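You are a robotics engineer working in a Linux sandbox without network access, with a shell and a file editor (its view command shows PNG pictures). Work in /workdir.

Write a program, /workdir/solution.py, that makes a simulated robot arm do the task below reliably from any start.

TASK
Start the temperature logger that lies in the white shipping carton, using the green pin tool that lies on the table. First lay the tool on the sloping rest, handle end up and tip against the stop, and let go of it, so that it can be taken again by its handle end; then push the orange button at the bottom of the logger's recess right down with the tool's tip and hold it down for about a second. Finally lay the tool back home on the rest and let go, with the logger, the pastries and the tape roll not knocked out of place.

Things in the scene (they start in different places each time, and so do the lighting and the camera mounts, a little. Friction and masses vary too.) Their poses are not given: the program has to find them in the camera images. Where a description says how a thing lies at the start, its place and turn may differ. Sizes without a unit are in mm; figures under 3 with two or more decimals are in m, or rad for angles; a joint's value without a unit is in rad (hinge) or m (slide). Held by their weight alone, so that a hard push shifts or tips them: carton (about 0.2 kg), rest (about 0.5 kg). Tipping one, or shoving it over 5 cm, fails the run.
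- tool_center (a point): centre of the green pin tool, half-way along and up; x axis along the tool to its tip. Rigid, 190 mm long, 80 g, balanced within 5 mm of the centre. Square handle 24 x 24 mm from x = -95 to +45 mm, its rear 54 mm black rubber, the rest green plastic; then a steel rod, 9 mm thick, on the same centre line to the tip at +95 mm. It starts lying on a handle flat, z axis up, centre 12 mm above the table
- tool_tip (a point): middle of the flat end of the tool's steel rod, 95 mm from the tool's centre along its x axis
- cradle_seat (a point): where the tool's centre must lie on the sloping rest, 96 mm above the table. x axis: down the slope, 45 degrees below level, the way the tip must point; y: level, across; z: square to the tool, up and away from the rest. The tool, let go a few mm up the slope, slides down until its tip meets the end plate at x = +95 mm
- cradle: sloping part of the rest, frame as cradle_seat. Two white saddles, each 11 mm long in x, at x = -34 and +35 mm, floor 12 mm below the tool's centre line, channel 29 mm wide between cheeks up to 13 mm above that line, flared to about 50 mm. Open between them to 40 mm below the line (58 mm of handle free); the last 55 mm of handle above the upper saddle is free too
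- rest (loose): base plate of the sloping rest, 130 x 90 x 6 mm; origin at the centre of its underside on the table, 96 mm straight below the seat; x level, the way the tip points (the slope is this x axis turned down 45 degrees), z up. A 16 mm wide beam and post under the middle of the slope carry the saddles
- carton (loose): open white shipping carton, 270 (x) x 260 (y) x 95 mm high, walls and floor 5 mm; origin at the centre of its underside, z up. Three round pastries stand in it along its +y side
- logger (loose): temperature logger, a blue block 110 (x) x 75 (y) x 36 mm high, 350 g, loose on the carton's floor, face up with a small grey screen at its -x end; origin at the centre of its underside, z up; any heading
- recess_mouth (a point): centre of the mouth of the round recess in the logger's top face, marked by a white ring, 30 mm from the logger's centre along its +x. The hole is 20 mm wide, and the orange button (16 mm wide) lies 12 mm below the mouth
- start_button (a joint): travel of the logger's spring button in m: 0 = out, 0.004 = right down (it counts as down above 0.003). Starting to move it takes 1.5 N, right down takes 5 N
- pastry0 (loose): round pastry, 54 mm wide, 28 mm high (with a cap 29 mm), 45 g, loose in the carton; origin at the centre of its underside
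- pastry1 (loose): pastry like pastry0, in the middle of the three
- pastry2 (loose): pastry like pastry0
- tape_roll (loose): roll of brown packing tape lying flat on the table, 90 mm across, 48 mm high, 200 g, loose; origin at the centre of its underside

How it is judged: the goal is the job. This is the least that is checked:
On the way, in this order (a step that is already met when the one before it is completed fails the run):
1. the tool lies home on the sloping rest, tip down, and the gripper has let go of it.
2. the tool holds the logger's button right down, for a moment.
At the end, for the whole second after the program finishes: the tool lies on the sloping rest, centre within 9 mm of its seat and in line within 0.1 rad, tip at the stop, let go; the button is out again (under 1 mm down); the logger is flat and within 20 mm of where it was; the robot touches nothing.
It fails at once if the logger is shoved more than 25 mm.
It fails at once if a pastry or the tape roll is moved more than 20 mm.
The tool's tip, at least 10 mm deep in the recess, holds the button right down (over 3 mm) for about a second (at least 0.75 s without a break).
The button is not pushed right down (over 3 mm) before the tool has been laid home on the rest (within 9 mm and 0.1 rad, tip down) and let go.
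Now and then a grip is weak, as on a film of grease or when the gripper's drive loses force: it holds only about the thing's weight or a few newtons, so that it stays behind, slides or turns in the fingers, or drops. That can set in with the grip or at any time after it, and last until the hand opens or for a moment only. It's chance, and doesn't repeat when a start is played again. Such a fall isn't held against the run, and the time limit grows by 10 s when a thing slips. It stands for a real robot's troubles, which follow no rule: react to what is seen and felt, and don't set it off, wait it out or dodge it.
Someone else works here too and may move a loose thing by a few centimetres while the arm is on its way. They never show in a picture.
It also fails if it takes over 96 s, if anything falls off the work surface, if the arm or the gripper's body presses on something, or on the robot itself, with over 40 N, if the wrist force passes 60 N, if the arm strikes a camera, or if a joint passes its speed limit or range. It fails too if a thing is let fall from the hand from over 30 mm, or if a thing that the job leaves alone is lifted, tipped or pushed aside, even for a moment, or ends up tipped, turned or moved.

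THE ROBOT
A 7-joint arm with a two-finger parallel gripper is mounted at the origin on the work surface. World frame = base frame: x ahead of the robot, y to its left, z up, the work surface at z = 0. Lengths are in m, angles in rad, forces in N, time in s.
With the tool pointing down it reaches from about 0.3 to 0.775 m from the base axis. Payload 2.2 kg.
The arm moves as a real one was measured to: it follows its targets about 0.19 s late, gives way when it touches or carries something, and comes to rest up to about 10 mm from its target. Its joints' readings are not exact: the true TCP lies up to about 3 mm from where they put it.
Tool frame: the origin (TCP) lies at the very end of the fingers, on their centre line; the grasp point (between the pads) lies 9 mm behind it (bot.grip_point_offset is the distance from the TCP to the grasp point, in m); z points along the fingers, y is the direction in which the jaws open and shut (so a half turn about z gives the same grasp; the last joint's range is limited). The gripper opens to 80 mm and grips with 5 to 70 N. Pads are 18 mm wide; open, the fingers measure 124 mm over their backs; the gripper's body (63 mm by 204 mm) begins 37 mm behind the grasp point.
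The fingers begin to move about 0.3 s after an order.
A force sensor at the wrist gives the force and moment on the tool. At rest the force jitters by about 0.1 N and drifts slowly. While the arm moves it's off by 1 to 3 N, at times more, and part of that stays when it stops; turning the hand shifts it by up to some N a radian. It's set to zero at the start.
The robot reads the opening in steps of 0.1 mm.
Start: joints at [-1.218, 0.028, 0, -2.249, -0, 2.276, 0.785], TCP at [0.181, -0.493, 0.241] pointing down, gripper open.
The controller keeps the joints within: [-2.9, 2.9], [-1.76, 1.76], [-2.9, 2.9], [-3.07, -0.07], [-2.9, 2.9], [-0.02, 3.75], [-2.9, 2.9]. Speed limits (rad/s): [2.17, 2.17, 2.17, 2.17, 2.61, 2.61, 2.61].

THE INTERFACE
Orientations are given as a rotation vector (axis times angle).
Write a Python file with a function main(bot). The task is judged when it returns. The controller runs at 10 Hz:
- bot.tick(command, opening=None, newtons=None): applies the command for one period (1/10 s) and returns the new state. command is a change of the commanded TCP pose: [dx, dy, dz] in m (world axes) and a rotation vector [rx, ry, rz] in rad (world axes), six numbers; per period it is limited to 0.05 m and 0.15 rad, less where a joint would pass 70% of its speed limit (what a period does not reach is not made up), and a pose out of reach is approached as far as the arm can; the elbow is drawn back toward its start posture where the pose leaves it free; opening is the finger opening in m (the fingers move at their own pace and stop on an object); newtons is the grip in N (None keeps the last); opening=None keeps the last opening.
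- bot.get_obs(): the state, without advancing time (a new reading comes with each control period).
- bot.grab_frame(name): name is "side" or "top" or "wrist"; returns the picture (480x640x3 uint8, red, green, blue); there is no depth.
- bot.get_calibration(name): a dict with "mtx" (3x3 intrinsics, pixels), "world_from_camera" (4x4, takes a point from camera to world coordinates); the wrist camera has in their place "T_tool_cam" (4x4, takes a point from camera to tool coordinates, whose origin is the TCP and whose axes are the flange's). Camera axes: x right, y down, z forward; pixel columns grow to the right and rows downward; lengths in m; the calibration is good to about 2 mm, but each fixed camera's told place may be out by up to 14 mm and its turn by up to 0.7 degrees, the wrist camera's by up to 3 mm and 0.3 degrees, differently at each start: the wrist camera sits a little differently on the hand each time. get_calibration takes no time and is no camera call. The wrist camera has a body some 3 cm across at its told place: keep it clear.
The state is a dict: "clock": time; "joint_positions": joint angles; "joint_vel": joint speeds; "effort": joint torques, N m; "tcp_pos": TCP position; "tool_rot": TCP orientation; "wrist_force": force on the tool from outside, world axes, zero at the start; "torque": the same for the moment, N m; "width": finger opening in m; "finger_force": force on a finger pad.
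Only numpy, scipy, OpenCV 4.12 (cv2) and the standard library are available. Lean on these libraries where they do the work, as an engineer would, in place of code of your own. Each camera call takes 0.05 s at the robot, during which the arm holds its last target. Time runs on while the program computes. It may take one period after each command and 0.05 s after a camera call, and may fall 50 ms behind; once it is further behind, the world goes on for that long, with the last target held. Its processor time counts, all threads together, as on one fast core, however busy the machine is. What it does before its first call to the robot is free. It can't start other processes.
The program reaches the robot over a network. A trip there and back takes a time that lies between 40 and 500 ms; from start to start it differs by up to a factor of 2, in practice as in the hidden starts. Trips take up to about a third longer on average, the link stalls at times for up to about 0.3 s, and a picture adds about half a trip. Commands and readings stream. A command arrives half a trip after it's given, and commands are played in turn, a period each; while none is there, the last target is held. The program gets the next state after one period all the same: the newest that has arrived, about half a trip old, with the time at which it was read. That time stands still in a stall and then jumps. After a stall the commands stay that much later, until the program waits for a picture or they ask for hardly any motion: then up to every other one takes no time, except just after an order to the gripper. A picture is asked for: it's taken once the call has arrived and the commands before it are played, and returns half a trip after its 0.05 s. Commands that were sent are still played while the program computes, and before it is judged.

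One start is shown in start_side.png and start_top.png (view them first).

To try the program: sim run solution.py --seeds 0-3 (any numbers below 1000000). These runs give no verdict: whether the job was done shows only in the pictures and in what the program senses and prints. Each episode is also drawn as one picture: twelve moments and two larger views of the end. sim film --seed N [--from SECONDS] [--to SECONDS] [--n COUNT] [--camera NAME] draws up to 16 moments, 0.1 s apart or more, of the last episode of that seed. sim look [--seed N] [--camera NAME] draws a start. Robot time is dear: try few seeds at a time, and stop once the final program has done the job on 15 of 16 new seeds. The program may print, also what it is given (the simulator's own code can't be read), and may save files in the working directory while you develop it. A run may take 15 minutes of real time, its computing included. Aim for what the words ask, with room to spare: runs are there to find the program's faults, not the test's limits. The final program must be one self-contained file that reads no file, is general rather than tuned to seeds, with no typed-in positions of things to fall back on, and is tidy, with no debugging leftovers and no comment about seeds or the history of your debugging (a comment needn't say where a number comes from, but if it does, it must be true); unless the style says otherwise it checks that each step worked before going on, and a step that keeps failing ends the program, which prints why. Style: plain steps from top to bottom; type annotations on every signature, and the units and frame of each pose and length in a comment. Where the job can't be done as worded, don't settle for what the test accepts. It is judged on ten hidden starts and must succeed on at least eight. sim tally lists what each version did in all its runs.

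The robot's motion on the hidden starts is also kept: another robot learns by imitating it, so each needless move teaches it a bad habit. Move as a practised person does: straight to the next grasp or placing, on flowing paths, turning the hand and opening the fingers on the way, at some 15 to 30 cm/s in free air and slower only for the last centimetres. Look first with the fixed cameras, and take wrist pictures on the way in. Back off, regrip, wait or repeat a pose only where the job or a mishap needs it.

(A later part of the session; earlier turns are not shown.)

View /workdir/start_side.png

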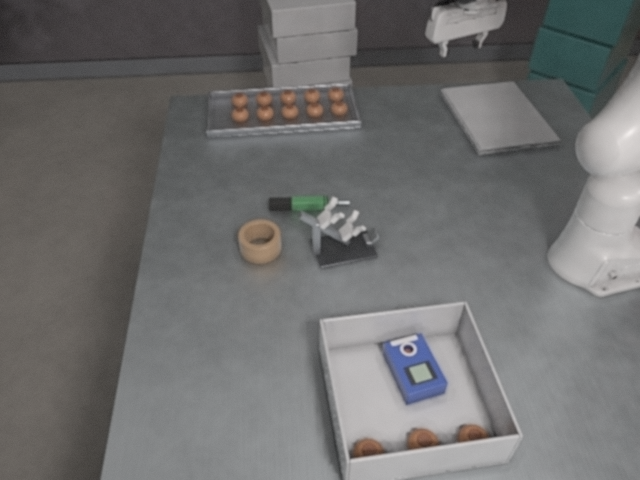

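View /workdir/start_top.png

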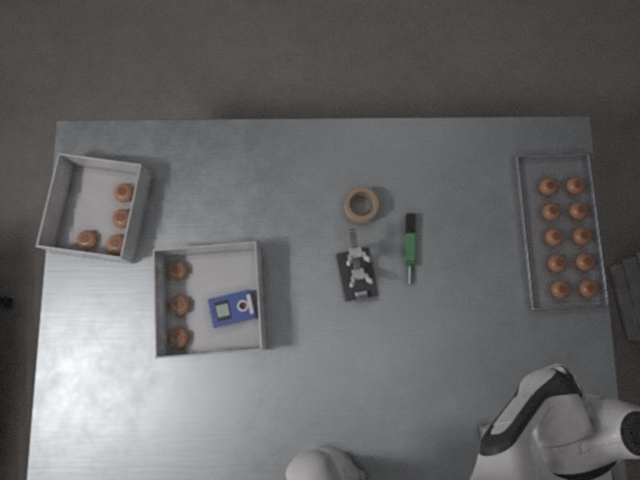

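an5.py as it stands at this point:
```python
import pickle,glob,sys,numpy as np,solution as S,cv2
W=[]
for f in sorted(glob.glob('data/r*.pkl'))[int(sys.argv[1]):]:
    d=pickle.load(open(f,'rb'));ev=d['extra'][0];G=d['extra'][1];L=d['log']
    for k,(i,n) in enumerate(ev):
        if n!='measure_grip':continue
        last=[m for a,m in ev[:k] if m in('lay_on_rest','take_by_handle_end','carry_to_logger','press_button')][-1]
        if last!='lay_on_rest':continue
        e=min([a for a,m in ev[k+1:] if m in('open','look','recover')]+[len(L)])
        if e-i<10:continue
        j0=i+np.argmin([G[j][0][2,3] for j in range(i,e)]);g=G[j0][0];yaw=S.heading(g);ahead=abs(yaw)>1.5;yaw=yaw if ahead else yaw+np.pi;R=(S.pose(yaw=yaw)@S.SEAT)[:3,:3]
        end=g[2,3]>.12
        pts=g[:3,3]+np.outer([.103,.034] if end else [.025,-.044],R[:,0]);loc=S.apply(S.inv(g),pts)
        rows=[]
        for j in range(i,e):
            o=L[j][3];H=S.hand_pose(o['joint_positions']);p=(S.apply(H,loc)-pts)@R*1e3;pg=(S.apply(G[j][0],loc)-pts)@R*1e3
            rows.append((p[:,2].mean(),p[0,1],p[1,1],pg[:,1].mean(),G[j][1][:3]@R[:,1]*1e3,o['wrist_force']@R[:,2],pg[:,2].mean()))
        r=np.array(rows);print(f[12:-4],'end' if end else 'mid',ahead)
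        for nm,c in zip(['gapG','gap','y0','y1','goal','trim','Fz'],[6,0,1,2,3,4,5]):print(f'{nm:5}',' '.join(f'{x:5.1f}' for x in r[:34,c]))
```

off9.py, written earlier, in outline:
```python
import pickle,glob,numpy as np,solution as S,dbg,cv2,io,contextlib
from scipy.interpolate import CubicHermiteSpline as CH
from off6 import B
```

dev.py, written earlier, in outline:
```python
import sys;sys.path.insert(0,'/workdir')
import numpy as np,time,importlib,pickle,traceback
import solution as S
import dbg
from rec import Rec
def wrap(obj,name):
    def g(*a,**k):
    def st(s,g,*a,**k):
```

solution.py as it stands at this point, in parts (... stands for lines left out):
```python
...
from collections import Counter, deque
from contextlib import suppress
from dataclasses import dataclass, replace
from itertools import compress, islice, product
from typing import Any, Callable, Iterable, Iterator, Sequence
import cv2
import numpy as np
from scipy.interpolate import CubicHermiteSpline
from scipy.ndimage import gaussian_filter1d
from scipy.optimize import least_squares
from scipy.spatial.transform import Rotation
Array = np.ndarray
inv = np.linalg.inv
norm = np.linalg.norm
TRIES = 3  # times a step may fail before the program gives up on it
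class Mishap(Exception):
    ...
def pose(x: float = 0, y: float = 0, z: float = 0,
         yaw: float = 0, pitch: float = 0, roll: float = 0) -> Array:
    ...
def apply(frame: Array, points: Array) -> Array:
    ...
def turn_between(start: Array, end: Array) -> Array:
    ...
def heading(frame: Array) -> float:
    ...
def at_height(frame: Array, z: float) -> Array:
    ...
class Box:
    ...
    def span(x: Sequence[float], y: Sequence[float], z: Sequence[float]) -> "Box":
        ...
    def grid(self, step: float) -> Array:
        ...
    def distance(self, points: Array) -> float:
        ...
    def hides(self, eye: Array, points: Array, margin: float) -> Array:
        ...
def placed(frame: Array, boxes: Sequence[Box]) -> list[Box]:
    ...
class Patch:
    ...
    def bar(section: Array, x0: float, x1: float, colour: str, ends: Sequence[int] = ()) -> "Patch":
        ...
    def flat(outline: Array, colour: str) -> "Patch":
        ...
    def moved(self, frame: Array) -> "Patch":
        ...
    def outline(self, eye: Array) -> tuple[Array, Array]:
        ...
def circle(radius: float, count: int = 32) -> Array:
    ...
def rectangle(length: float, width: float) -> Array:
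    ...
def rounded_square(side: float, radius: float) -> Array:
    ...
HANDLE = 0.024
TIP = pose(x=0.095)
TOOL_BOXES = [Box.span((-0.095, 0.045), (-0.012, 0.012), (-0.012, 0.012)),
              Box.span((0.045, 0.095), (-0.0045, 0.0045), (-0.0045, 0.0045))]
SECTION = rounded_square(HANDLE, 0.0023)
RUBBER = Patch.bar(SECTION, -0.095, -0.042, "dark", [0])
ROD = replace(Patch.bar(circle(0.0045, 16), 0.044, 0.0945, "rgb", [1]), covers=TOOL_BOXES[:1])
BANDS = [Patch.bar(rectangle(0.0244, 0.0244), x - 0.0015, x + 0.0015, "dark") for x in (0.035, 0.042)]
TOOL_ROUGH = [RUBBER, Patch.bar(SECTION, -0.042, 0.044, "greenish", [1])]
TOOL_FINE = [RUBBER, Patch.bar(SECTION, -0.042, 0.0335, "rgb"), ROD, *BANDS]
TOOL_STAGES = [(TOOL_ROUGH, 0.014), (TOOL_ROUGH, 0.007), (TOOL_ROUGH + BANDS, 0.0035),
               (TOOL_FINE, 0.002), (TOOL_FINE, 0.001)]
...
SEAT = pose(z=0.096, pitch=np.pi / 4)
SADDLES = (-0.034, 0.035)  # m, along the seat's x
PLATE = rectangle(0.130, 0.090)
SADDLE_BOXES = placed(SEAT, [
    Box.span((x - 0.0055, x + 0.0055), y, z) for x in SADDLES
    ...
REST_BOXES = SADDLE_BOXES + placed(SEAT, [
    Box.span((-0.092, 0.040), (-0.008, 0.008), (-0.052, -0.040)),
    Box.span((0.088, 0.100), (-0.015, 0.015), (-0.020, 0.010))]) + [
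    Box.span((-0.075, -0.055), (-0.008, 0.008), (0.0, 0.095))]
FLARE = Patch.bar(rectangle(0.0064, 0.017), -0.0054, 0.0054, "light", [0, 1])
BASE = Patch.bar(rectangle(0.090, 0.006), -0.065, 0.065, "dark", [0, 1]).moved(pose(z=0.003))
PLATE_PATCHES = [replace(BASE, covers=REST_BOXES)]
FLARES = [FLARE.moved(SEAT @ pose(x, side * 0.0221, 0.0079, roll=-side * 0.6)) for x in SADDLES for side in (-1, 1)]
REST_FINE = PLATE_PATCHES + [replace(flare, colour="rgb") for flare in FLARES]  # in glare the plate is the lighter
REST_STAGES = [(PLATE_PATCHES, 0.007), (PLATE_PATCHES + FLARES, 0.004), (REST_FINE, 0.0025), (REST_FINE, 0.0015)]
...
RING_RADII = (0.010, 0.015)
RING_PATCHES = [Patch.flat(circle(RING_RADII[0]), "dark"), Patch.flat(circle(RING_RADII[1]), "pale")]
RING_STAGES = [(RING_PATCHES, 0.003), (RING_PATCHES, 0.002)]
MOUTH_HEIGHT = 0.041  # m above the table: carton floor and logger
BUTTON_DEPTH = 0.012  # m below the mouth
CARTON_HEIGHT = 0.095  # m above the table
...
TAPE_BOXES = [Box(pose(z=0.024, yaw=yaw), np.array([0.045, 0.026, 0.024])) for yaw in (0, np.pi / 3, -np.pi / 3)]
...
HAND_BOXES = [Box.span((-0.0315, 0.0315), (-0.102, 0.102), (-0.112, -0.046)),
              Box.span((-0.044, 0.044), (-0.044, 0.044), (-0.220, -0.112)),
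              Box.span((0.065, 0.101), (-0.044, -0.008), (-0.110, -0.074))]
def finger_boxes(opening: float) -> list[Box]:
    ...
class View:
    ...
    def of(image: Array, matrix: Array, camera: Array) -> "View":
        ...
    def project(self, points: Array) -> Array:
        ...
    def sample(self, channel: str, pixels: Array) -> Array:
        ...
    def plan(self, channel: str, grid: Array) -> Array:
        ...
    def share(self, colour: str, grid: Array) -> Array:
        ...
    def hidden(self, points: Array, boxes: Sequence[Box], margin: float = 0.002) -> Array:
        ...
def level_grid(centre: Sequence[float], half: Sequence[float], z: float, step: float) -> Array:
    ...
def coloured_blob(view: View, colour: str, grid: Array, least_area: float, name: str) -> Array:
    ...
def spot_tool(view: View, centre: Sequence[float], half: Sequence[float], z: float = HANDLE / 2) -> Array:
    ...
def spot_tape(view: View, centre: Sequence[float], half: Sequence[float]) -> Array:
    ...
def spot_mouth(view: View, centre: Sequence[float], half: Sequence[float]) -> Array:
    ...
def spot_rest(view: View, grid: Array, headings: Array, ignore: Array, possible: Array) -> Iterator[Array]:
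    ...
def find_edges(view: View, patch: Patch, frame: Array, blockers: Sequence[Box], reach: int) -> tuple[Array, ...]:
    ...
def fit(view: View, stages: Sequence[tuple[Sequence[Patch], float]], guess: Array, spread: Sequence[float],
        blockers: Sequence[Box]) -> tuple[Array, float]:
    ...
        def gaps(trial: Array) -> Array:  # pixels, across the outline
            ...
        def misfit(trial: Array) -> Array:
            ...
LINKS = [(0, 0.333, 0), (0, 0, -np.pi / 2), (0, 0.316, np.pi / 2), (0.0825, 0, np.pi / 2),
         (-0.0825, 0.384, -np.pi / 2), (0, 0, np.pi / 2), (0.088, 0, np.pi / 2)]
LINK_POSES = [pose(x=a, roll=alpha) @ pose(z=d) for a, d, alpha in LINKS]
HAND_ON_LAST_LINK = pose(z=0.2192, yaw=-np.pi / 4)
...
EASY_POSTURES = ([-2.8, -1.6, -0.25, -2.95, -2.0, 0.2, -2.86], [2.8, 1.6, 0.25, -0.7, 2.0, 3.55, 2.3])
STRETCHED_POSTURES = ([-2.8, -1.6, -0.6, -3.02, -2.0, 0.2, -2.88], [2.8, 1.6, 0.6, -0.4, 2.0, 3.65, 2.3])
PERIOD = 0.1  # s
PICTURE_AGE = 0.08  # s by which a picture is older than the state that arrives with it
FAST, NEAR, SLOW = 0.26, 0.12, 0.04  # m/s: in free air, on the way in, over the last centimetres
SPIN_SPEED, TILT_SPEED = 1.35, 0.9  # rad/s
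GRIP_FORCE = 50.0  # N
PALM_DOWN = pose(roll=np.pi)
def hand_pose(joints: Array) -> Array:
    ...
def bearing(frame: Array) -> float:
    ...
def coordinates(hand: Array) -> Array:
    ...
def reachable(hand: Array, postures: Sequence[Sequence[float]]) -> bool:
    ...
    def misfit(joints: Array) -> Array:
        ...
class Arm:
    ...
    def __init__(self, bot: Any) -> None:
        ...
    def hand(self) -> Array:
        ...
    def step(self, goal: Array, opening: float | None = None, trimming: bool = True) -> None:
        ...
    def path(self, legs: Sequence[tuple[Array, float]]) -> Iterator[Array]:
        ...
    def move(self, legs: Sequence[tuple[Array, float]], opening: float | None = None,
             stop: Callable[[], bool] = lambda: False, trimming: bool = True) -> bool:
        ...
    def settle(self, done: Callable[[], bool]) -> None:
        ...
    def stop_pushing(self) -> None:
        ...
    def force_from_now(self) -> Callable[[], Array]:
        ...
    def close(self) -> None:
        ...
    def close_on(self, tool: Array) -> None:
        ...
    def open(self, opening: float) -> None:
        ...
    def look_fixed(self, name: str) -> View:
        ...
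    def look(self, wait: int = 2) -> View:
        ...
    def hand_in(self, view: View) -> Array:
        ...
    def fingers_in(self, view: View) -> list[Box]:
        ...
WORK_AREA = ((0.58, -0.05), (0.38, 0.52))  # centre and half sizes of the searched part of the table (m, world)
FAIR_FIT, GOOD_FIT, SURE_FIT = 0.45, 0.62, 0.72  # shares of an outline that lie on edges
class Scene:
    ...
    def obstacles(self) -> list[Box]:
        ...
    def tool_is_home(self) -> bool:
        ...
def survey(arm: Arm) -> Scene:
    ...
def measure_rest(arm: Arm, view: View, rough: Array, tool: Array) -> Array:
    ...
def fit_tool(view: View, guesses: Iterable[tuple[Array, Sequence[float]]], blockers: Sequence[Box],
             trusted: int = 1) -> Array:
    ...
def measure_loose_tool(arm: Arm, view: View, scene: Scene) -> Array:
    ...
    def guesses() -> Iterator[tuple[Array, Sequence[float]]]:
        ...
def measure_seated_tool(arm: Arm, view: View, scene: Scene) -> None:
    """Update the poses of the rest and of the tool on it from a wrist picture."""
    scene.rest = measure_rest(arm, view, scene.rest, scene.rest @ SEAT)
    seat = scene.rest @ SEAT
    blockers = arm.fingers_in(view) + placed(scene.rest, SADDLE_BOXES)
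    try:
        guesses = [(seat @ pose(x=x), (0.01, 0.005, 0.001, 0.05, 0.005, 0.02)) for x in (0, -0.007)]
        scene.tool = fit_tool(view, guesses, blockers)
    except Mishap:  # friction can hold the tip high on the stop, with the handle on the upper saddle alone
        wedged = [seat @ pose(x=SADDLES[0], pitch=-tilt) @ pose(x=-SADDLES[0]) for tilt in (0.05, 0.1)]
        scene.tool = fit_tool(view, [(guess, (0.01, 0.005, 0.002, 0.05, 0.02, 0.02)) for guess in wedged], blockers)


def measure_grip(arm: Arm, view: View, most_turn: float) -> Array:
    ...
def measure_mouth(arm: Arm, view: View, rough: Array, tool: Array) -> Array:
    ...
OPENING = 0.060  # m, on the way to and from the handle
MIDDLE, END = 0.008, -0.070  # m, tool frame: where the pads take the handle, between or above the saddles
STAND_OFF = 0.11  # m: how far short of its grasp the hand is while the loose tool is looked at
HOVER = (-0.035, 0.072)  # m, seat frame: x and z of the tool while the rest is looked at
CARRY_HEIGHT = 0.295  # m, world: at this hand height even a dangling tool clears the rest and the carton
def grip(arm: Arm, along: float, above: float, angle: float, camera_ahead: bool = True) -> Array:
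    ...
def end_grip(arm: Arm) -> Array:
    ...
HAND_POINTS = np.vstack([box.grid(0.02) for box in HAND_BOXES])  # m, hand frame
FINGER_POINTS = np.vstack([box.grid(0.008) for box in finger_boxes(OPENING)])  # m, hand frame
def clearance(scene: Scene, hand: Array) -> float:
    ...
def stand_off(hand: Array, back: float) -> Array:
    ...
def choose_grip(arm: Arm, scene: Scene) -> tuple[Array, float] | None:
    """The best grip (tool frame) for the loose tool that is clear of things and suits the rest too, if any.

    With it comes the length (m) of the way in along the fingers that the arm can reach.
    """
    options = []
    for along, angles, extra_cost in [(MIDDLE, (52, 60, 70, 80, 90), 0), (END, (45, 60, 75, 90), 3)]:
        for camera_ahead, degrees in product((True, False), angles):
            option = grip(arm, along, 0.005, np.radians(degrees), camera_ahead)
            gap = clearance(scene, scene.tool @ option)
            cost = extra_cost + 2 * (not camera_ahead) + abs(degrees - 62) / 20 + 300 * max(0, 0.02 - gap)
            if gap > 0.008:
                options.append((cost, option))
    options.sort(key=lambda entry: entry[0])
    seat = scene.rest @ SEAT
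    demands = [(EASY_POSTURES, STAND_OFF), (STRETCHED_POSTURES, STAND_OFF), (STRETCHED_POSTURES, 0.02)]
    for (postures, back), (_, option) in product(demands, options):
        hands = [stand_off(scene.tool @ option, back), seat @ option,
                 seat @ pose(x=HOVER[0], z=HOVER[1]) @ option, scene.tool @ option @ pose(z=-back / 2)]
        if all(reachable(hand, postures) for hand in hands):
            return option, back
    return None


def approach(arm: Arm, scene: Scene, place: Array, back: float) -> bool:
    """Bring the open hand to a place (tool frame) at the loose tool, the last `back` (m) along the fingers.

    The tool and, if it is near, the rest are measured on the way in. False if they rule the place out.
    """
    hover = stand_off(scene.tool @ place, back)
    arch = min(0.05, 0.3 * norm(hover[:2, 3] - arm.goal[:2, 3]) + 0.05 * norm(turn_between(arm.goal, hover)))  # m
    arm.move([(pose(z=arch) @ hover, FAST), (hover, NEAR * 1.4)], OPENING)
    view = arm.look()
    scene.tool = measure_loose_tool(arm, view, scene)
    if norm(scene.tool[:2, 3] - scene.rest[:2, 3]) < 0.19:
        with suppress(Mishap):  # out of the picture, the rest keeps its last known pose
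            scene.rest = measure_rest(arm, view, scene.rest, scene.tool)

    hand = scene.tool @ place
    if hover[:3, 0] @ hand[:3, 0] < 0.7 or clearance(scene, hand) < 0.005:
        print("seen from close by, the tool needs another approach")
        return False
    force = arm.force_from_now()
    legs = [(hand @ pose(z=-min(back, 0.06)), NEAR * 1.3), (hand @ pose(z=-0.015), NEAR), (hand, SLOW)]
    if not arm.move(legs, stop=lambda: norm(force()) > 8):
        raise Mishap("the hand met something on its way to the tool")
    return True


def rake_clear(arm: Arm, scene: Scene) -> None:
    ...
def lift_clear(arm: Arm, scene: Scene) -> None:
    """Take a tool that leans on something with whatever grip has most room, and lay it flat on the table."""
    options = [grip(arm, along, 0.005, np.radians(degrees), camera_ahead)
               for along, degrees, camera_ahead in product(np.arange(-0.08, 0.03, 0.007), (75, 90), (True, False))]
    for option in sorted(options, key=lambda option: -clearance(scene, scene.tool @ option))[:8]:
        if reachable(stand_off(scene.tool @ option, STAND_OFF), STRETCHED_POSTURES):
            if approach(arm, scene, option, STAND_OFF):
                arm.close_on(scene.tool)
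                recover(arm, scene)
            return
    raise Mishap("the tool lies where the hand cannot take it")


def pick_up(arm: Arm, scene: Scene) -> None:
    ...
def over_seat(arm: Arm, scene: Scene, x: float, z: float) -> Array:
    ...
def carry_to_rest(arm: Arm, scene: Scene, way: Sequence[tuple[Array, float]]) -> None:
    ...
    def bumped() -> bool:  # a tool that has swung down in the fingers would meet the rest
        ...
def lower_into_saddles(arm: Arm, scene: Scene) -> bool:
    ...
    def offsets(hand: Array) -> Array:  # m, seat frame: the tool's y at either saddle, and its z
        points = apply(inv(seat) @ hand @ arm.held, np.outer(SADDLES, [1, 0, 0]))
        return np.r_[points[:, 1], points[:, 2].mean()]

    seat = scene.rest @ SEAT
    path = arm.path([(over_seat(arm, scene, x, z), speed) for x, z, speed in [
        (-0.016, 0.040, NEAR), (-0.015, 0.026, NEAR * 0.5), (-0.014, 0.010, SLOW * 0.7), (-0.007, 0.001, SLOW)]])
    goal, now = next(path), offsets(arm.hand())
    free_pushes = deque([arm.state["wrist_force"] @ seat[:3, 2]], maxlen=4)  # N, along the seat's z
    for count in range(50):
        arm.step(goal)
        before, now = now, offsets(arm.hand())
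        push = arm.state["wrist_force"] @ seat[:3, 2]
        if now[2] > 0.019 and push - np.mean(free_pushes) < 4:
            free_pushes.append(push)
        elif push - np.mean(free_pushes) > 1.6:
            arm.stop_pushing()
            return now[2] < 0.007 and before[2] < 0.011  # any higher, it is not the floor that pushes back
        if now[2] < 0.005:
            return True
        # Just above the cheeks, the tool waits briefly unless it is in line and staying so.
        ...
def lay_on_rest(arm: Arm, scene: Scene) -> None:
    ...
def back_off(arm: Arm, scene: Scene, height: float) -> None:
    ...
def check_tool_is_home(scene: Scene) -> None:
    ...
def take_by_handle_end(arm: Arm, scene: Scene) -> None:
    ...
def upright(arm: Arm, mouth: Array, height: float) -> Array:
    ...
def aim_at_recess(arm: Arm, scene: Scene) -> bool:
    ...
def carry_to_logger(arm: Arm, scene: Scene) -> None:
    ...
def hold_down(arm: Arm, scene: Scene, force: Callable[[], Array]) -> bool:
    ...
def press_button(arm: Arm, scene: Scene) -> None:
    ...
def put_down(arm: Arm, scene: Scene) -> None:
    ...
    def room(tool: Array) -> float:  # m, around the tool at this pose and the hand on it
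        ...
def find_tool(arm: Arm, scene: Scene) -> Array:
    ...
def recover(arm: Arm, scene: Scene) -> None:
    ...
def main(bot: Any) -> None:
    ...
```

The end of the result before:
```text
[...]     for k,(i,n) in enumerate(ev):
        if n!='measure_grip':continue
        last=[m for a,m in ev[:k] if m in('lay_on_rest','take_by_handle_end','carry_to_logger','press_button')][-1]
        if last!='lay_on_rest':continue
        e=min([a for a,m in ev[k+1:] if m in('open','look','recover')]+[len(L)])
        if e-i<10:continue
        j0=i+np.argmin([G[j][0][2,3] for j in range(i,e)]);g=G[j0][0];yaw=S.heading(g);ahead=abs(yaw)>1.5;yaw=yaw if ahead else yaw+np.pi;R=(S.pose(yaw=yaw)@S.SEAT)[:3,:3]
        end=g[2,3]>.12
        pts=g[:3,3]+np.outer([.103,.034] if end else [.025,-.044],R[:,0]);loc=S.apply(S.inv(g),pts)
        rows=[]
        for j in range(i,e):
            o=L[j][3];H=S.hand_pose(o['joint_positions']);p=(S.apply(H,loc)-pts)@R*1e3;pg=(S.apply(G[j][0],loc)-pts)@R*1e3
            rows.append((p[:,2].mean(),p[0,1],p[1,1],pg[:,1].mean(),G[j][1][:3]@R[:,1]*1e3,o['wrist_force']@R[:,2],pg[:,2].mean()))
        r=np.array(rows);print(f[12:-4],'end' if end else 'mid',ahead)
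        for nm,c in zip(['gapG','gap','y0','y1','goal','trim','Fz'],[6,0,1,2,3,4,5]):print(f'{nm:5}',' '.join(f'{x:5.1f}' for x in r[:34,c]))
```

```bash
cd /workdir && python an5.py -1; cat > an14.py <<'E'
import pickle,glob,numpy as np,solution as S
np.set_printoptions(precision=1,suppress=True,linewidth=200,sign=' ',floatmode='fixed')
d=pickle.load(open(sorted(glob.glob('data/r*.pkl'))[-1],'rb'));ev=d['extra'][0];L=d['log'];G=d['extra'][1]
R=(S.pose(yaw=np.radians(-169))@S.SEAT)[:3,:3]
for i,n in ev:
    if n=='lower_into_saddles' and L[i][3]['clock']>20:
        for j in range(i,i+26):
            o=L[j][3];print('%.2f'%o['clock'],(o['tcp_pos']-[.464,-.118,.096])@R*1e3,(G[j][0][:3,3]-[.464,-.118,.096])@R*1e3,o['wrist_force']@R,o['torque']@R*10)
        print()
E
python an14.py
```

```text
3141.5 mid True
gapG   67.8  65.1  59.9  52.8  45.2  38.2  32.1  27.0  23.1  20.0  17.3  14.5  14.5  14.5  14.5  14.5  14.5  14.5  14.5  14.5  14.5  14.5  14.5  14.5  14.5  14.5  11.8   9.0   6.1   3.3   1.3   0.3  -0.0  -0.0
gap    71.2  71.2  71.3  71.4  70.4  67.9  64.9  60.7  55.6  50.3  45.2  41.3  38.2  34.6  31.0  28.4  25.9  23.2  20.4  17.6  15.0  13.2  12.5  12.1  11.8  11.5  11.4  11.4  11.3  10.6   9.2   7.1   5.1   3.3
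y0    -20.1 -20.1 -18.9 -17.4 -15.5 -13.9 -13.4 -14.6 -18.6 -22.2 -22.7 -20.8 -18.5 -14.2  -7.7  -1.8   3.1   6.4   7.6   6.8   5.1   4.1   3.8   3.3   2.4   1.7   1.3   1.2   1.1   0.3  -0.8  -1.6  -1.7  -1.6
y1    -19.0 -19.0 -18.0 -16.3 -14.0 -12.1 -11.4 -12.7 -17.8 -22.4 -23.5 -21.6 -19.1 -14.6  -7.8  -1.7   3.4   6.8   8.0   7.1   5.3   4.1   3.7   3.0   1.9   1.1   0.7   0.6   0.3  -0.6  -1.6  -2.4  -2.2  -1.9
goal  -18.8 -17.0 -13.7  -9.2  -4.9  -2.0  -0.5  -0.1  -0.1  -0.1  -0.1  -0.1  -0.1  -0.1  -0.1  -0.1  -0.1  -0.1  -0.1  -0.1  -0.1  -0.1  -0.1  -0.1  -0.1  -0.1  -0.1  -0.1  -0.0  -0.0  -0.0  -0.0   0.0   0.0
trim    0.1   0.2   0.2   0.2  -0.2  -0.9  -1.6  -2.0  -1.8  -0.1   3.8   8.9  13.9  18.4  21.8  23.6  24.0  23.2  21.6  19.8  18.1  16.8  15.8  14.8  14.1  13.5  13.2  12.9  12.7  12.5  12.5  12.8  13.3  13.7
Fz     -0.7  -0.8  -1.2  -0.8  -0.5  -1.0  -0.2   0.2  -0.5   0.0   0.8  -0.3  -0.7  -0.4  -1.4  -0.0  -0.5  -0.6  -0.2   0.8   0.1   0.6   0.1  -0.7  -0.6  -0.5  -0.8  -0.7  -0.4  -0.2  -0.2  -0.3  -0.2  -0.7
3141.5 end True
gapG   68.5  65.0  58.2  49.3  40.5  33.3  27.7  23.5  20.2  17.3  14.6  14.6  14.6  11.8   8.9   5.9   3.1   1.1  -0.0  11.7  12.7  16.3  23.3  32.5  42.5  52.0  60.5  66.6  69.7  70.6
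gap    69.7  69.6  68.4  66.2  62.5  57.1  50.5  42.5  35.9  31.9  28.5  25.8  23.3  21.1  19.5  18.2  16.6  14.0  11.7   9.7   8.5   8.4   8.3   9.1  10.7  15.6  24.1  34.4  45.6  53.6
y0     -2.2  -2.1  -1.7  -1.0  -0.3   0.5   1.1   1.3   0.5  -0.6  -1.5  -1.7  -1.4  -0.7   0.3   1.2   1.8   2.1   1.9   1.7   1.5   2.0   2.4   2.8   3.9   4.9   5.0   4.3   2.9   1.4
y1     -3.0  -2.9  -2.5  -2.0  -1.4  -0.7  -0.0   0.3  -0.4  -1.5  -2.4  -2.5  -2.2  -1.5  -0.5   0.4   1.1   1.4   1.3   1.3   1.3   1.7   2.0   2.4   3.5   4.6   5.0   4.5   3.2   1.8
goal   -3.2  -2.9  -2.3  -1.6  -0.9  -0.6  -0.4  -0.4  -0.3  -0.3  -0.2  -0.2  -0.2  -0.2  -0.2  -0.1  -0.1  -0.0  -0.0   1.6   1.5   1.2   0.7   0.1  -0.5  -0.8  -1.0  -1.1  -1.1  -1.1
trim   15.6  15.4  15.2  14.9  14.5  14.0  13.6  13.2  12.8  12.7  12.8  13.1  13.6  13.9  14.1  14.1  13.9  13.5  13.1  12.6  12.6  12.7  12.6  12.5  12.2  11.7  11.0  10.2   9.5   8.9
Fz     -0.7  -0.4  -0.5  -0.9  -0.6  -1.2  -0.3  -0.9  -0.3  -1.2  -0.9  -0.6  -0.6  -0.4  -0.4  -0.2  -0.0  -0.3   1.9   0.7   0.1  -0.0  -0.0  -0.6  -2.0  -0.6  -0.1  -0.6  -0.9  -0.5
3141.5 end True
gapG   73.4  69.8  63.0  53.9  44.7  36.8  30.6  25.9  22.3  19.4  16.8  16.8  16.8  16.8  16.8  16.8  16.8  14.2  11.5   8.8   5.9   3.3   1.3   0.3  -0.0
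gap    70.2  70.3  70.4  70.5  70.4  68.4  62.4  55.3  47.9  41.4  37.0  33.1  30.2  28.3  27.1  26.1  25.0  23.5  21.9  18.8  15.2  11.2   7.4   4.6   1.6
y0     -5.3  -5.3  -5.4  -5.6  -6.3  -7.1  -7.5  -7.7  -7.7  -6.8  -5.6  -4.0  -2.5  -1.4  -0.7  -0.2   0.1   0.3   0.5   0.9   1.1   1.2   1.2   1.2   1.1
y1     -3.3  -3.3  -3.4  -3.8  -4.6  -5.6  -6.2  -6.7  -6.8  -6.0  -4.9  -3.3  -1.9  -0.9  -0.3   0.2   0.5   0.7   0.9   1.1   1.2   1.2   1.1   1.1   1.0
goal   -2.8  -2.5  -2.1  -1.5  -1.0  -0.7  -0.5  -0.4  -0.3  -0.3  -0.3  -0.3  -0.3  -0.3  -0.3  -0.3  -0.3  -0.2  -0.2  -0.2  -0.1  -0.1  -0.0  -0.0  -0.0
trim    8.2   8.5   8.9   9.3   9.8  10.5  11.4  12.2  13.2  14.3  15.6  16.7  17.4  17.8  18.0  18.0  18.0  17.8  17.6  17.4  17.1  16.7  16.4  16.1  15.8
Fz     -0.3  -0.8  -0.8  -0.7  -0.4  -0.2   0.8  -0.3  -1.0  -0.9  -1.0  -0.9  -0.0  -0.2  -0.6  -0.7   0.0  -0.9  -0.5  -0.1   0.4  -0.3  -0.9  -0.8  -0.8
28.77 [-99.6  -6.5  62.3] [-96.2  -7.1  62.5] [ 0.9  0.0 -0.7] [ 0.2  5.7  0.1]
28.86 [-99.7  -6.4  62.2] [-94.2  -6.7  59.1] [ 0.9  0.0 -0.4] [ 0.0  5.5  0.1]
28.97 [-100.2   -6.0   61.4] [-90.1  -5.9  52.4] [ 0.4 -0.3 -0.5] [ 0.1  5.6  0.1]
29.07 [-99.4  -5.6  59.7] [-85.2  -5.0  43.7] [ 0.4 -0.4 -0.9] [ 0.0  5.2  0.2]
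29.18 [-96.7  -5.0  56.6] [-81.1  -4.2  35.0] [ 0.2  0.8 -0.6] [-0.0  5.1  0.0]
29.27 [-92.4  -4.3  51.7] [-78.7  -3.7  27.9] [ 0.2  0.7 -1.2] [ 0.0  5.0  0.1]
29.36 [-87.0  -3.7  45.3] [-77.8  -3.6  22.3] [ 0.9  0.1 -0.3] [ 0.2  5.0  0.1]
29.47 [-81.0  -3.3  37.4] [-77.5  -3.5  18.1] [ 0.2  0.4 -0.9] [ 0.2  5.2  0.2]
29.57 [-75.9  -4.0  30.6] [-77.3  -3.5  14.8] [ 0.6  0.3 -0.3] [ 0.4  5.3  0.1]
29.67 [-72.9  -5.0  26.5] [-77.1  -3.5  11.9] [ 1.2  0.6 -1.2] [-0.1  5.1 -0.0]
29.77 [-71.7  -5.9  23.0] [-76.9  -3.4   9.1] [ 0.7  0.3 -0.9] [ 0.1  5.2 -0.1]
29.88 [-72.5  -6.0  20.3] [-76.9  -3.4   9.1] [ 0.2 -0.0 -0.6] [ 0.1  5.1 -0.0]
29.97 [-73.9  -5.8  17.8] [-76.9  -3.4   9.1] [ 0.2 -0.4 -0.6] [ 0.1  5.3 -0.0]
30.07 [-75.6  -5.1  15.7] [-76.6  -3.4   6.4] [ 0.7  0.3 -0.4] [ 0.0  5.4 -0.2]
30.18 [-77.1  -4.0  14.3] [-75.7  -3.4   3.5] [ 1.1  0.8 -0.4] [ 0.0  5.4 -0.1]
30.27 [-78.1  -3.2  13.1] [-74.1  -3.3   0.5] [ 0.7  0.2 -0.2] [ 0.2  5.2 -0.1]
30.36 [-78.4  -2.5  11.5] [-72.2  -3.3  -2.3] [ 0.6 -0.6 -0.0] [ 0.2  5.2  0.2]
30.48 [-77.4  -2.1   8.7] [-70.6  -3.3  -4.3] [ 0.3  0.1 -0.3] [ 0.3  5.2  0.1]
30.57 [-75.6  -2.2   6.0] [-69.8  -3.2  -5.4] [ 0.1  0.3  1.9] [ 0.5 -1.3 -0.1]
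30.68 [-73.2  -2.1   3.7] [-75.6  -2.2   6.0] [-0.4  0.4  0.7] [ 0.5  2.1  0.1]
30.77 [-71.9  -2.1   2.4] [-75.7  -2.2   7.1] [ 0.9  0.1  0.1] [ 0.2  3.0 -0.2]
30.88 [-72.8  -1.7   2.4] [-76.1  -2.4  10.7] [ 0.9 -0.5 -0.0] [-0.4  3.7 -1.1]
30.98 [-74.4  -1.3   2.5] [-77.1  -2.8  17.7] [ 0.4 -0.4 -0.0] [-0.4  4.3 -1.3]
31.07 [-76.2  -1.0   3.5] [-79.0  -3.2  27.1] [ 0.8 -0.1 -0.6] [-0.1  5.3 -0.2]
31.17 [-79.5   0.1   5.5] [-82.3  -3.6  37.0] [-0.4 -0.3 -1.9] [ 0.1  5.6  0.1]
31.27 [-83.4   1.3  10.8] [-86.9  -3.9  46.6] [-0.4 -0.4 -0.6] [ 0.2  5.6  0.1]

32.22 [-94.9  -5.4  61.2] [-97.2  -4.2  64.2] [ 0.7  0.1 -0.3] [ 0.1  5.1  0.2]
32.33 [-94.6  -5.4  61.2] [-95.7  -4.2  60.7] [ 0.6  0.2 -0.8] [ 0.2  5.3  0.1]
32.42 [-94.0  -5.5  61.3] [-92.7  -4.2  53.9] [ 0.4  0.1 -0.8] [ 0.2  5.1  0.2]
32.52 [-93.0  -5.9  61.3] [-88.8  -4.2  44.8] [ 0.6  0.1 -0.7] [ 0.2  5.4  0.2]
32.62 [-91.6  -6.8  61.0] [-85.2  -4.2  35.6] [ 0.8 -0.4 -0.4] [ 0.2  5.3  0.1]
32.73 [-89.4  -7.9  58.7] [-82.8  -4.3  27.8] [ 0.6 -1.2 -0.2] [ 0.3  4.8  0.1]
32.83 [-86.4  -8.7  52.8] [-81.6  -4.3  21.6] [ 0.6  0.2  0.8] [ 0.2  5.0  0.3]
32.92 [-82.5  -9.4  45.8] [-81.1  -4.4  16.9] [ 0.2 -0.6 -0.3] [ 0.4  5.3  0.3]
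33.02 [-78.8  -9.6  38.5] [-80.9  -4.4  13.3] [ 0.0  0.2 -1.0] [ 0.2  5.3  0.1]
33.12 [-77.1  -9.1  31.9] [-80.7  -4.5  10.4] [ 0.5  0.3 -0.9] [ 0.2  5.4  0.1]
33.22 [-77.6  -8.1  27.6] [-80.5  -4.5   7.8] [ 0.2  0.2 -1.0] [ 0.3  5.4  0.2]
33.33 [-79.1  -6.7  23.7] [-80.5  -4.5   7.8] [ 0.7  0.7 -0.9] [ 0.3  5.3  0.2]
33.42 [-80.9  -5.5  20.9] [-80.5  -4.5   7.8] [ 0.9  0.1 -0.0] [ 0.1  5.5  0.2]
33.52 [-82.5  -4.6  19.1] [-80.5  -4.5   7.8] [ 0.9  0.1 -0.2] [ 0.3  5.4  0.1]
33.62 [-83.6  -4.0  18.0] [-80.5  -4.5   7.8] [ 0.2 -0.4 -0.6] [ 0.2  5.2  0.2]
33.73 [-84.3  -3.6  17.1] [-80.5  -4.5   7.8] [ 0.5  0.0 -0.7] [ 0.2  5.1  0.2]
33.83 [-84.4  -3.4  16.1] [-80.5  -4.5   7.8] [ 0.6  0.1  0.0] [ 0.3  5.1  0.1]
33.92 [-83.9  -3.3  14.7] [-80.3  -4.5   5.1] [ 0.8 -0.2 -0.9] [ 0.1  5.0  0.1]
34.02 [-83.0  -3.1  13.1] [-79.9  -4.6   2.5] [ 0.9 -0.4 -0.5] [ 0.2  4.8  0.0]
34.12 [-81.9  -3.0  10.1] [-79.0  -4.6  -0.3] [ 0.8  0.2 -0.1] [ 0.4  4.8  0.2]
34.23 [-80.6  -3.1   6.4] [-77.4  -4.6  -3.2] [ 0.2 -0.0  0.4] [ 0.1  5.0  0.1]
34.33 [-79.0  -3.1   2.3] [-75.6  -4.5  -5.8] [ 0.4 -0.4 -0.3] [-0.1  5.0 -0.5]
34.42 [-77.1  -3.3  -1.6] [-74.0  -4.5  -7.8] [ 0.5  0.1 -1.0] [-0.3  5.1 -0.4]
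34.51 [-75.3  -3.4  -4.4] [-73.2  -4.5  -8.8] [ 0.5 -0.9 -0.8] [-0.2  5.1 -0.5]
34.62 [-73.1  -3.5  -7.6] [-73.0  -4.5  -9.1] [ 0.6 -0.5 -0.8] [-0.2  5.1 -0.7]
34.72 [-72.0  -3.6  -9.2] [-73.0  -4.5  -9.1] [ 0.7 -0.2 -0.8] [-0.0  5.2 -0.4]
```

```bash
cd /workdir && cat > an15.py <<'E'
import pickle,glob,numpy as np,solution as S,dbg,io,contextlib
from off9 import view
C=pickle.load(open('cases.pkl','rb'))
for f in sorted(glob.glob('data/r*.pkl'))[12:]:
    d=pickle.load(open(f,'rb'));ev=d['extra'][0];L=d['log'];G=d['extra'][1]
    for k,(i,n) in enumerate(ev):
        if n!='lower_into_saddles':continue
        e,nx=[(a,m) for a,m in ev[k+1:]+[(len(L),'x')] if m in('open','look','recover','settle','x')][0]
        p=[p for p in d['pics'] if p[4]<=i][-1];a,v=view(d,p);H=a.hand_in(v);ahead=abs(S.heading(H))>1.5;best=(0,None)
        for g in([S.end_grip(a)]+[S.grip(a,al,.005,b,ahead) for al in(.008,-.07) for b in(.8,1.0,1.25)]):
            T,s=dbg._fit(v,S.TOOL_STAGES,H@S.inv(g),(0.01, 0.002, 0.005, 0.015, 0.1, 0.01),a.fingers_in(v))
            if s>best[0]:best=(s,T,g)
            if s>.78:break
        T=best[1];r=T@S.inv(S.SEAT@S.pose(-.035,0,.072));r=S.pose(*r[:2,3],0,S.heading(r))
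        try:
            with contextlib.redirect_stdout(io.StringIO()):r=S.measure_rest(a,v,r,T)
        except S.Mishap:continue
        seat=r@S.SEAT;held=S.inv(H)@T;rows=[]
        for j in range(i,min(e+3,i+50)):
            o=L[j][3];rows.append([(S.inv(seat)@S.hand_pose(o['joint_positions'])@held)[2,3]*1e3,o['wrist_force']@seat[:3,2],*(o['torque']@seat[:3,:3])])
            if j>i+10 and rows[-1][0]>rows[-2][0]+1:break
        R=np.array(rows);hi=np.where(R[:,0]>22)[0];m=np.argmax(R[:,0]<=22) or len(R);b=R[max(0,m-4):m].mean(0);lo=R[m:]
        print(f[12:-4],'end' if best[2][0,3]<-.03 else 'mid',nx[:4],'noise %.2f'%np.abs(R[max(0,m-10):m,3]-b[3]).max(),' '.join('%.0f:%d'%(x[0],round((b[3]-x[3])*100)) for x in lo[-14:]))
E
python an15.py
```

```text
9545.7 mid open noise 0.07 22:0 22:1 21:2 20:1 18:0 15:-1 12:0 9:1 7:1 5:3 5:12 5:12
9545.7 end open noise 0.03 20:1 19:0 16:1 13:2 10:0 7:0 5:0 4:0 4:0 4:1 3:1
9546.7 mid open noise 0.11 22:-1 20:-2 17:-3 14:-2 11:-1 8:0 6:-2 5:1 5:2 4:0 4:2
9546.7 end open noise 0.03 21:-1 18:-2 15:-2 13:-3 10:-2 7:-1 6:-2 5:-1 4:-1 4:-1 4:-1
9547.3 mid open noise 0.04 21:1 17:-1 12:-2 8:-2 5:-1 2:4 2:4 2:2 2:3 2:5
9547.3 end open noise 0.05 21:1 20:2 19:4 17:5 15:5 12:6 12:5 6:4 4:4 4:4 3:5 3:4
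9547.8 mid open noise 0.09 22:1 22:1 22:2 21:3 20:2 17:3 14:2 11:2 8:2 5:1 3:13 3:15 3:15
9547.8 end open noise 0.04 21:-1 18:0 15:-1 12:1 9:-2 6:-2 4:-2 2:-2 1:-2 1:-1
9662.9 mid open noise 0.03 21:0 17:-1 12:-2 7:-2 5:-1 2:6 1:6 1:7
9662.9 end open noise 0.10 22:1 19:2 17:3 15:1 12:2 9:2 7:4 7:4 3:6 2:6 1:29 0:30
9685.0 mid open noise 0.03 20:-2 17:-2 14:-3 11:-3 9:-3 7:1 6:4 6:-1 6:2 6:2
9685.0 end open noise 0.02 21:0 19:0 16:-1 13:-1 11:0 8:-1 6:-2 5:-1 4:0 4:0 4:1
9712.2 mid open noise 0.09 22:0 21:0 21:1 19:1 16:-2 14:-3 10:-2 6:1 4:6 3:11 3:10 3:13 3:13
9712.2 mid open noise 0.05 22:-2 19:-2 16:-2 13:-2 11:-1 9:1 6:1 4:-1 2:15 2:11 2:15
9776.6 mid open noise 0.04 19:0 19:0 19:0 18:1 17:2 16:1 14:1 12:-1 9:0 6:0 5:1 3:2 3:9 3:12
9776.6 mid open noise 0.03 19:0 16:0 14:0 11:-1 9:-1 6:1 4:11 4:8 4:10
9776.6 end open noise 0.02 20:2 16:2 11:2 8:1 5:3 3:1 1:17 1:10 1:6
0038.2 mid open noise 0.05 19:-3 16:-2 14:-3 13:0 12:-1 11:-1 10:-2 8:-1 6:0 3:0 2:-4 1:-2 1:2
0038.2 end open noise 0.02 19:-2 16:-2 13:-4 11:1 9:-1 7:1 6:-1 5:2 5:1 5:0 5:0 4:-2
0039.3 mid open noise 0.09 22:1 20:2 18:1 15:2 12:2 9:3 6:2 4:2 4:0 3:1 3:1
0039.3 end open noise 0.02 19:-1 17:-1 14:-2 11:-1 9:-2 7:0 6:-1 6:-1 5:-1 5:-2 4:-1 4:0 3:-1
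0192.1 mid open noise 0.08 22:1 21:1 18:1 15:0 12:1 9:2 6:2 5:2 3:1 3:0 3:11
0192.1 end open noise 0.02 20:-1 18:-1 15:-1 12:-2 10:-2 7:-3 6:-2 4:-2 4:0 4:-2 4:-1
0195.2 mid open noise 0.04 19:-1 19:-1 19:0 19:1 18:2 17:2 14:0 11:-1 8:0 6:0 3:2 2:18 2:18 2:17
0195.2 end open noise 0.03 20:-1 18:1 15:1 14:0 11:3 7:2 3:-5 1:43 1:24 1:28
0201.2 mid open noise 0.02 21:-2 18:-2 15:-2 13:-3 9:0 7:0 6:1 5:1 5:-2 4:-2 4:-1
0201.2 end look noise 0.02 21:-2 19:0 18:2 17:4 16:3 14:36 13:46 12:44 10:41 7:32 7:16 7:16 8:2
0201.2 end look noise 0.02 21:2 19:5 15:22 12:57 11:71 11:77 9:27 9:15 10:12 10:-6 14:-2
0201.2 end open noise 0.01 21:-1 21:-1 21:0 20:0 19:-1 15:-2 13:-2 7:-5 4:-5 2:-5 2:-5 2:-2
1062.8 mid open noise 0.05 17:-1 16:1 16:1 16:-1 15:0 14:1 12:-2 10:-1 7:-2 5:8 4:4 4:8 4:9 4:5
1062.8 end open noise 0.02 19:1 14:1 8:2 3:37 1:66 -0:50 -1:44 -2:28
1073.3 mid open noise 0.06 19:-1 18:-1 17:-1 16:-3 15:-2 14:-1 13:-3 12:-4 10:-4 8:-4 6:-3 4:0 4:7 4:8
1073.3 end open noise 0.02 21:0 18:0 15:0 13:0 10:-1 8:-1 7:-2 6:-2 5:-1 5:-2 5:-1 5:-2 4:-1
1086.3 mid open noise 0.02 21:-1 20:0 18:-1 15:-1 12:-3 9:-1 6:-1 3:-10 2:-3 2:-2 2:10 1:8
1086.3 end open noise 0.02 14:0 14:1 15:1 15:1 14:-2 12:-2 10:-3 8:-3 7:-3 6:-3 5:-3 5:-4 5:-4 5:-2
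1258.0 end open noise 0.04 19:0 19:1 18:0 17:1 16:-1 14:-1 12:-1 10:-2 7:-1 5:-3 4:-3 3:-2 2:5 2:25
1258.0 end open noise 0.02 22:0 20:1 19:2 17:4 15:2 11:2 8:0 6:1 2:-1 1:-2 0:-1 0:-1
1262.6 mid open noise 0.02 17:0 17:-2 17:1 16:0 15:0 14:0 13:1 13:-1 13:1 12:0 12:1 11:0 10:-1 9:-1
1262.6 end open noise 0.02 17:2 16:3 16:3 15:5 15:4 14:2 12:3 10:0 7:0 5:1 3:0 2:0 2:0 1:0
1267.2 mid open noise 0.07 21:-1 20:0 19:1 19:1 13:0 10:1 7:1 5:0 4:2 3:12 3:16 3:16
1267.2 end open noise 0.02 20:1 17:0 15:1 12:-1 9:-1 8:-3 7:-1 6:-2 5:-2 5:-2 5:-1 4:-1 3:-2
1287.6 mid look noise 0.27 14:4 5:-39 5:-8 10:-2
1287.6 end open noise 0.03 17:2 16:1 16:1 16:3 16:1 14:0 12:-3 9:-3 7:-2 5:-3 4:-2 4:-3 4:-3 4:-2
2221.6 mid open noise 0.06 21:1 19:0 15:0 12:1 8:2 5:1 4:1 3:1 2:-1
2221.6 end open noise 0.05 21:-2 19:-1 17:-1 15:0 13:1 10:-1 8:-1 5:-1 3:-2 2:-2 1:8 0:19
2336.6 mid sett noise 0.05 5:0 5:-1 4:-1 4:-1 4:-1 5:0 5:-2 5:-6 5:-5 5:-2 5:0 5:1 6:1 6:0
2479.5 mid sett noise 0.07 4:1 3:-1 3:0 3:1 3:1 3:1 3:0 3:0 4:0 4:2 5:2 5:2 5:0 6:0
2479.5 mid open noise 0.07 22:-1 21:0 19:-1 16:-1 12:-2 9:-2 5:-2 3:0 1:-3 1:12
2479.5 end open noise 0.07 21:0 20:1 18:2 17:3 16:4 13:2 11:3 8:1 5:-1 3:-2 1:-3 1:-3
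2479.5 mid open noise 0.04 19:1 17:2 14:2 14:2 8:4 6:4 5:4 4:3 4:4
2843.5 mid open noise 0.08 21:-2 19:-3 17:-2 15:-1 14:-1 13:-1 11:0 9:0 7:-1 5:0 2:-1 1:-1 1:2
2843.5 end open noise 0.04 20:1 17:1 14:1 12:1 9:1 7:0 5:0 5:1 5:1 5:2 4:1
2854.6 mid open noise 0.05 21:1 20:1 18:1 15:0 12:0 10:-1 4:0 2:44 1:10 1:13
2854.6 end open noise 0.03 14:0 12:8 12:8 7:0 7:-2 6:-2 6:-1 6:-1 6:-1 5:-1 5:0 4:0 3:0 2:0
3139.8 mid open noise 0.05 17:7 16:2 15:1 14:-2 14:2 14:0 13:1 11:1 9:0 7:1 5:3 4:11 3:15 3:13
3139.8 end open noise 0.04 22:0 19:-1 16:-1 13:1 10:2 7:2 5:2 4:4 3:3 3:2 2:0
3141.5 mid open noise 0.04 14:0 13:-1 13:-1 13:-1 13:0 13:-1 12:-2 11:-1 9:1 7:-2 5:0 3:0 3:-1 2:0
3141.5 end look noise 0.03 21:-1 20:0 18:1 15:1 13:66 11:32 10:22 10:15 10:9 10:0 12:-3
3141.5 end open noise 0.05 20:2 16:0 12:0 8:-1 6:-1 3:-1 1:-2 -0:-3 -0:-2
```

```bash
cd /workdir && python - <<'E'
s=open('solution.py').read()
old=s[s.index("    seat = scene.rest @ SEAT\n    path = arm.path("):s.index("        # Just above the cheeks")]
new='''    def load() -> Array:  # as multiples of a touch; the moment shows even a rest that slides away under the tool
        return np.array([arm.state["wrist_force"] @ seat[:3, 2] / 1.6, -arm.state["torque"] @ seat[:3, 1] / 0.12])

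    seat = scene.rest @ SEAT
    path = arm.path([(over_seat(arm, scene, x, z), speed) for x, z, speed in [
        (-0.016, 0.040, NEAR), (-0.015, 0.026, NEAR * 0.5), (-0.014, 0.010, SLOW * 0.7), (-0.007, 0, SLOW)]])
    goal, now = next(path), offsets(arm.hand())
    free_loads = deque([load()], maxlen=4)
    for count in range(50):
        arm.step(goal)
        before, now = now, offsets(arm.hand())
        touch = max(load() - np.mean(free_loads, axis=0))
        if now[2] > 0.019 and touch < 2.5:
            free_loads.append(load())
        elif touch > 1:
            arm.stop_pushing()
            return now[2] < 0.007 and before[2] < 0.011  # any higher, it is not the floor that pushes back
        if now[2] < 0.004:
            return True
'''
s=s.replace(old,new)
s=s.replace("def approach(arm: Arm, scene: Scene, place: Array, back: float) -> bool:","def approach(arm: Arm, scene: Scene, place: Array, back: float, least_gap: float = 0.005) -> bool:")
s=s.replace("    The tool and, if it is near, the rest are measured on the way in. False if they rule the place out.","    The tool and, if it is near, the rest are measured on the way in. False if the tool then points\n    another way, or the hand would have less than `least_gap` (m) of room.")
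s=s.replace("clearance(scene, hand) < 0.005:\n        print(\"seen","clearance(scene, hand) < least_gap:\n        print(\"seen")
s=s.replace("if approach(arm, scene, option, STAND_OFF):\n                arm.close_on","if approach(arm, scene, option, STAND_OFF, least_gap=0):\n                arm.close_on")
open('solution.py','w').write(s)
E
diff v7.py solution.py | grep -c '^>' ; awk 'length>120' solution.py
cat > inj_y.py <<'E'
import sys;sys.path.insert(0,'/workdir')
import dev,solution as S
N=[0]
_l=S.lower_into_saddles
def l(arm,scene):
    N[0]+=1;r=scene.rest
    if N[0] in(1,3):print('INJECT y error');scene.rest=r@S.pose(y=.0045)
    ok=_l(arm,scene);scene.rest=r
    if ok and N[0]==4:
        print('INJECT release on cheek');arm.move([(S.over_seat(arm,scene,-.008,.016),S.SLOW),(S.over_seat(arm,scene,-.008,.016),S.SLOW)]);scene.rest=r@S.pose(y=.0045)
        arm.move([(S.over_seat(arm,scene,-.006,.015),S.SLOW*.3)]);arm.settle(lambda:False);scene.rest=r
    return ok
S.lower_into_saddles=l
def main(b):
    N[0]=0;dev.main(b)
E
sim run inj_y.py --seeds 425 > o.txt; grep -v -e 'fit ' -e held -e ' open ' o.txt | cut -c1-150
```

```text
15
seed 425: stopped at 96.01 s: out of time (96.01 s, 5.01 s of it while the program computed)
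  peaks (forces smoothed over 0.04 s; joint_speed as a share of its limit): {'wrist_N': 22.96, 'joint_speed': 0.7}
  printed:
    0.0 pick_up
    0.0 approach
      6.2 close_on err [-0.9 -0.5 -0.8] [0.1 0.3 0.6] F [ 0.3 -0.   0.3] w 0.023738000000000002 ff 49.7 q [-1.    0.67  0.3  -2.06  0.59  2.33 -1.7 ]
    6.2 carry_to_rest
    9.0 lay_on_rest
    INJECT y error
    9.5 lower_into_saddles
       seat offset [-10.4   2.    4.6]
    the tool caught on the rest
    14.1 lower_into_saddles
       seat offset [-21.7   5.7  -0.9]
    the tool caught on the rest
    INJECT y error
    18.1 lower_into_saddles
       seat offset [-19.   -1.6  16.3]
    the tool caught on the rest
      !! 21.1 lay_on_rest: the tool does not go into the rest
    mishap at 21.1 s: the tool does not go into the rest
    21.1 recover
    21.1 put_down
      25.4 settle err [ 3.2 -1.7 -3.8] [ 1.  -1.1 -1.2] F [-0.2 -0.5  1.1] w 0.023881 ff 12.0 q [-0.29  0.74 -0.26 -1.8   0.17  2.07 -2.47]
    27.1 find_tool
    27.6 pick_up
    27.6 approach
      31.8 close_on err [ 2.  -1.8 -3.7] [0.1 0.3 0.1] F [-0.2  0.2  0.9] w 0.023595 ff 49.8 q [-0.51  0.87 -0.04 -1.54  0.02  1.76 -2.38]
    31.8 carry_to_rest
    34.1 lay_on_rest
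    34.4 lower_into_saddles
       seat offset [-7.4 -0.8  4. ]
    INJECT release on cheek
      41.3 settle err [ 3.7  0.2 -1.8] [ 0.1 -0.  -0.5] F [ 0.4 -0.1 -0.8] w 0.023595 ff 49.8 q [-0.44  0.18  0.17 -2.56  0.05  2.84 -2.86]
    41.8 back_off
      !! 43.4 back_off: the tool cannot be made out
    mishap at 43.4 s: the tool cannot be made out
    43.4 recover
    44.7 find_tool
    45.1 pick_up
    there is no room for a proper grip: moving the tool clear
    45.1 approach
      52.7 close_on err [-0.7  0.7 -1.3] [-0.2  0.4 -0.1] F [-0.7  0.1  0.3] w 0.023738000000000002 ff 50.0 q [-0.09  0.32 -0.11 -2.49  1.91  2.91 -1.
    52.7 recover
    52.7 put_down
      57.5 settle err [ 1.9 -3.4 -3.6] [ 4.4  1.2 -0.3] F [-1.3  0.8  1. ] w 0.023881 ff 12.0 q [-0.55  0.65  0.03 -1.94 -0.08  2.2   0.87]
    59.1 find_tool
    63.6 approach
      69.9 close_on err [ 1.2 -1.5  0.1] [ 0.3  0.9 -0.1] F [-0.4 -0.2 -0.5] w 0.023738000000000002 ff 49.7 q [-0.49  0.78 -0.05 -1.72  0.04  1.99  0.
    69.9 carry_to_rest
    72.2 lay_on_rest
    72.8 lower_into_saddles
       seat offset [-7.5  0.1  2.4]
    76.8 back_off
    81.0 take_by_handle_end
      83.2 close_on err [ 0.2 -0.1 -2.4] [-0.4  0.2 -0.5] F [-0.8  0.7  1.3] w 0.023452 ff 50.0 q [-0.23  0.36  0.06 -2.05 -0.17  2.17 -2.6 ]
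    84.2 carry_to_logger
    87.9 press_button
    91.4 carry_to_rest
    94.1 lay_on_rest
    94.5 lower_into_saddles
    /workdir/data/r1799223339.2.pkl
seed 425 drawn, picture: /workdir/pics/film_87_425.png
1 run
```

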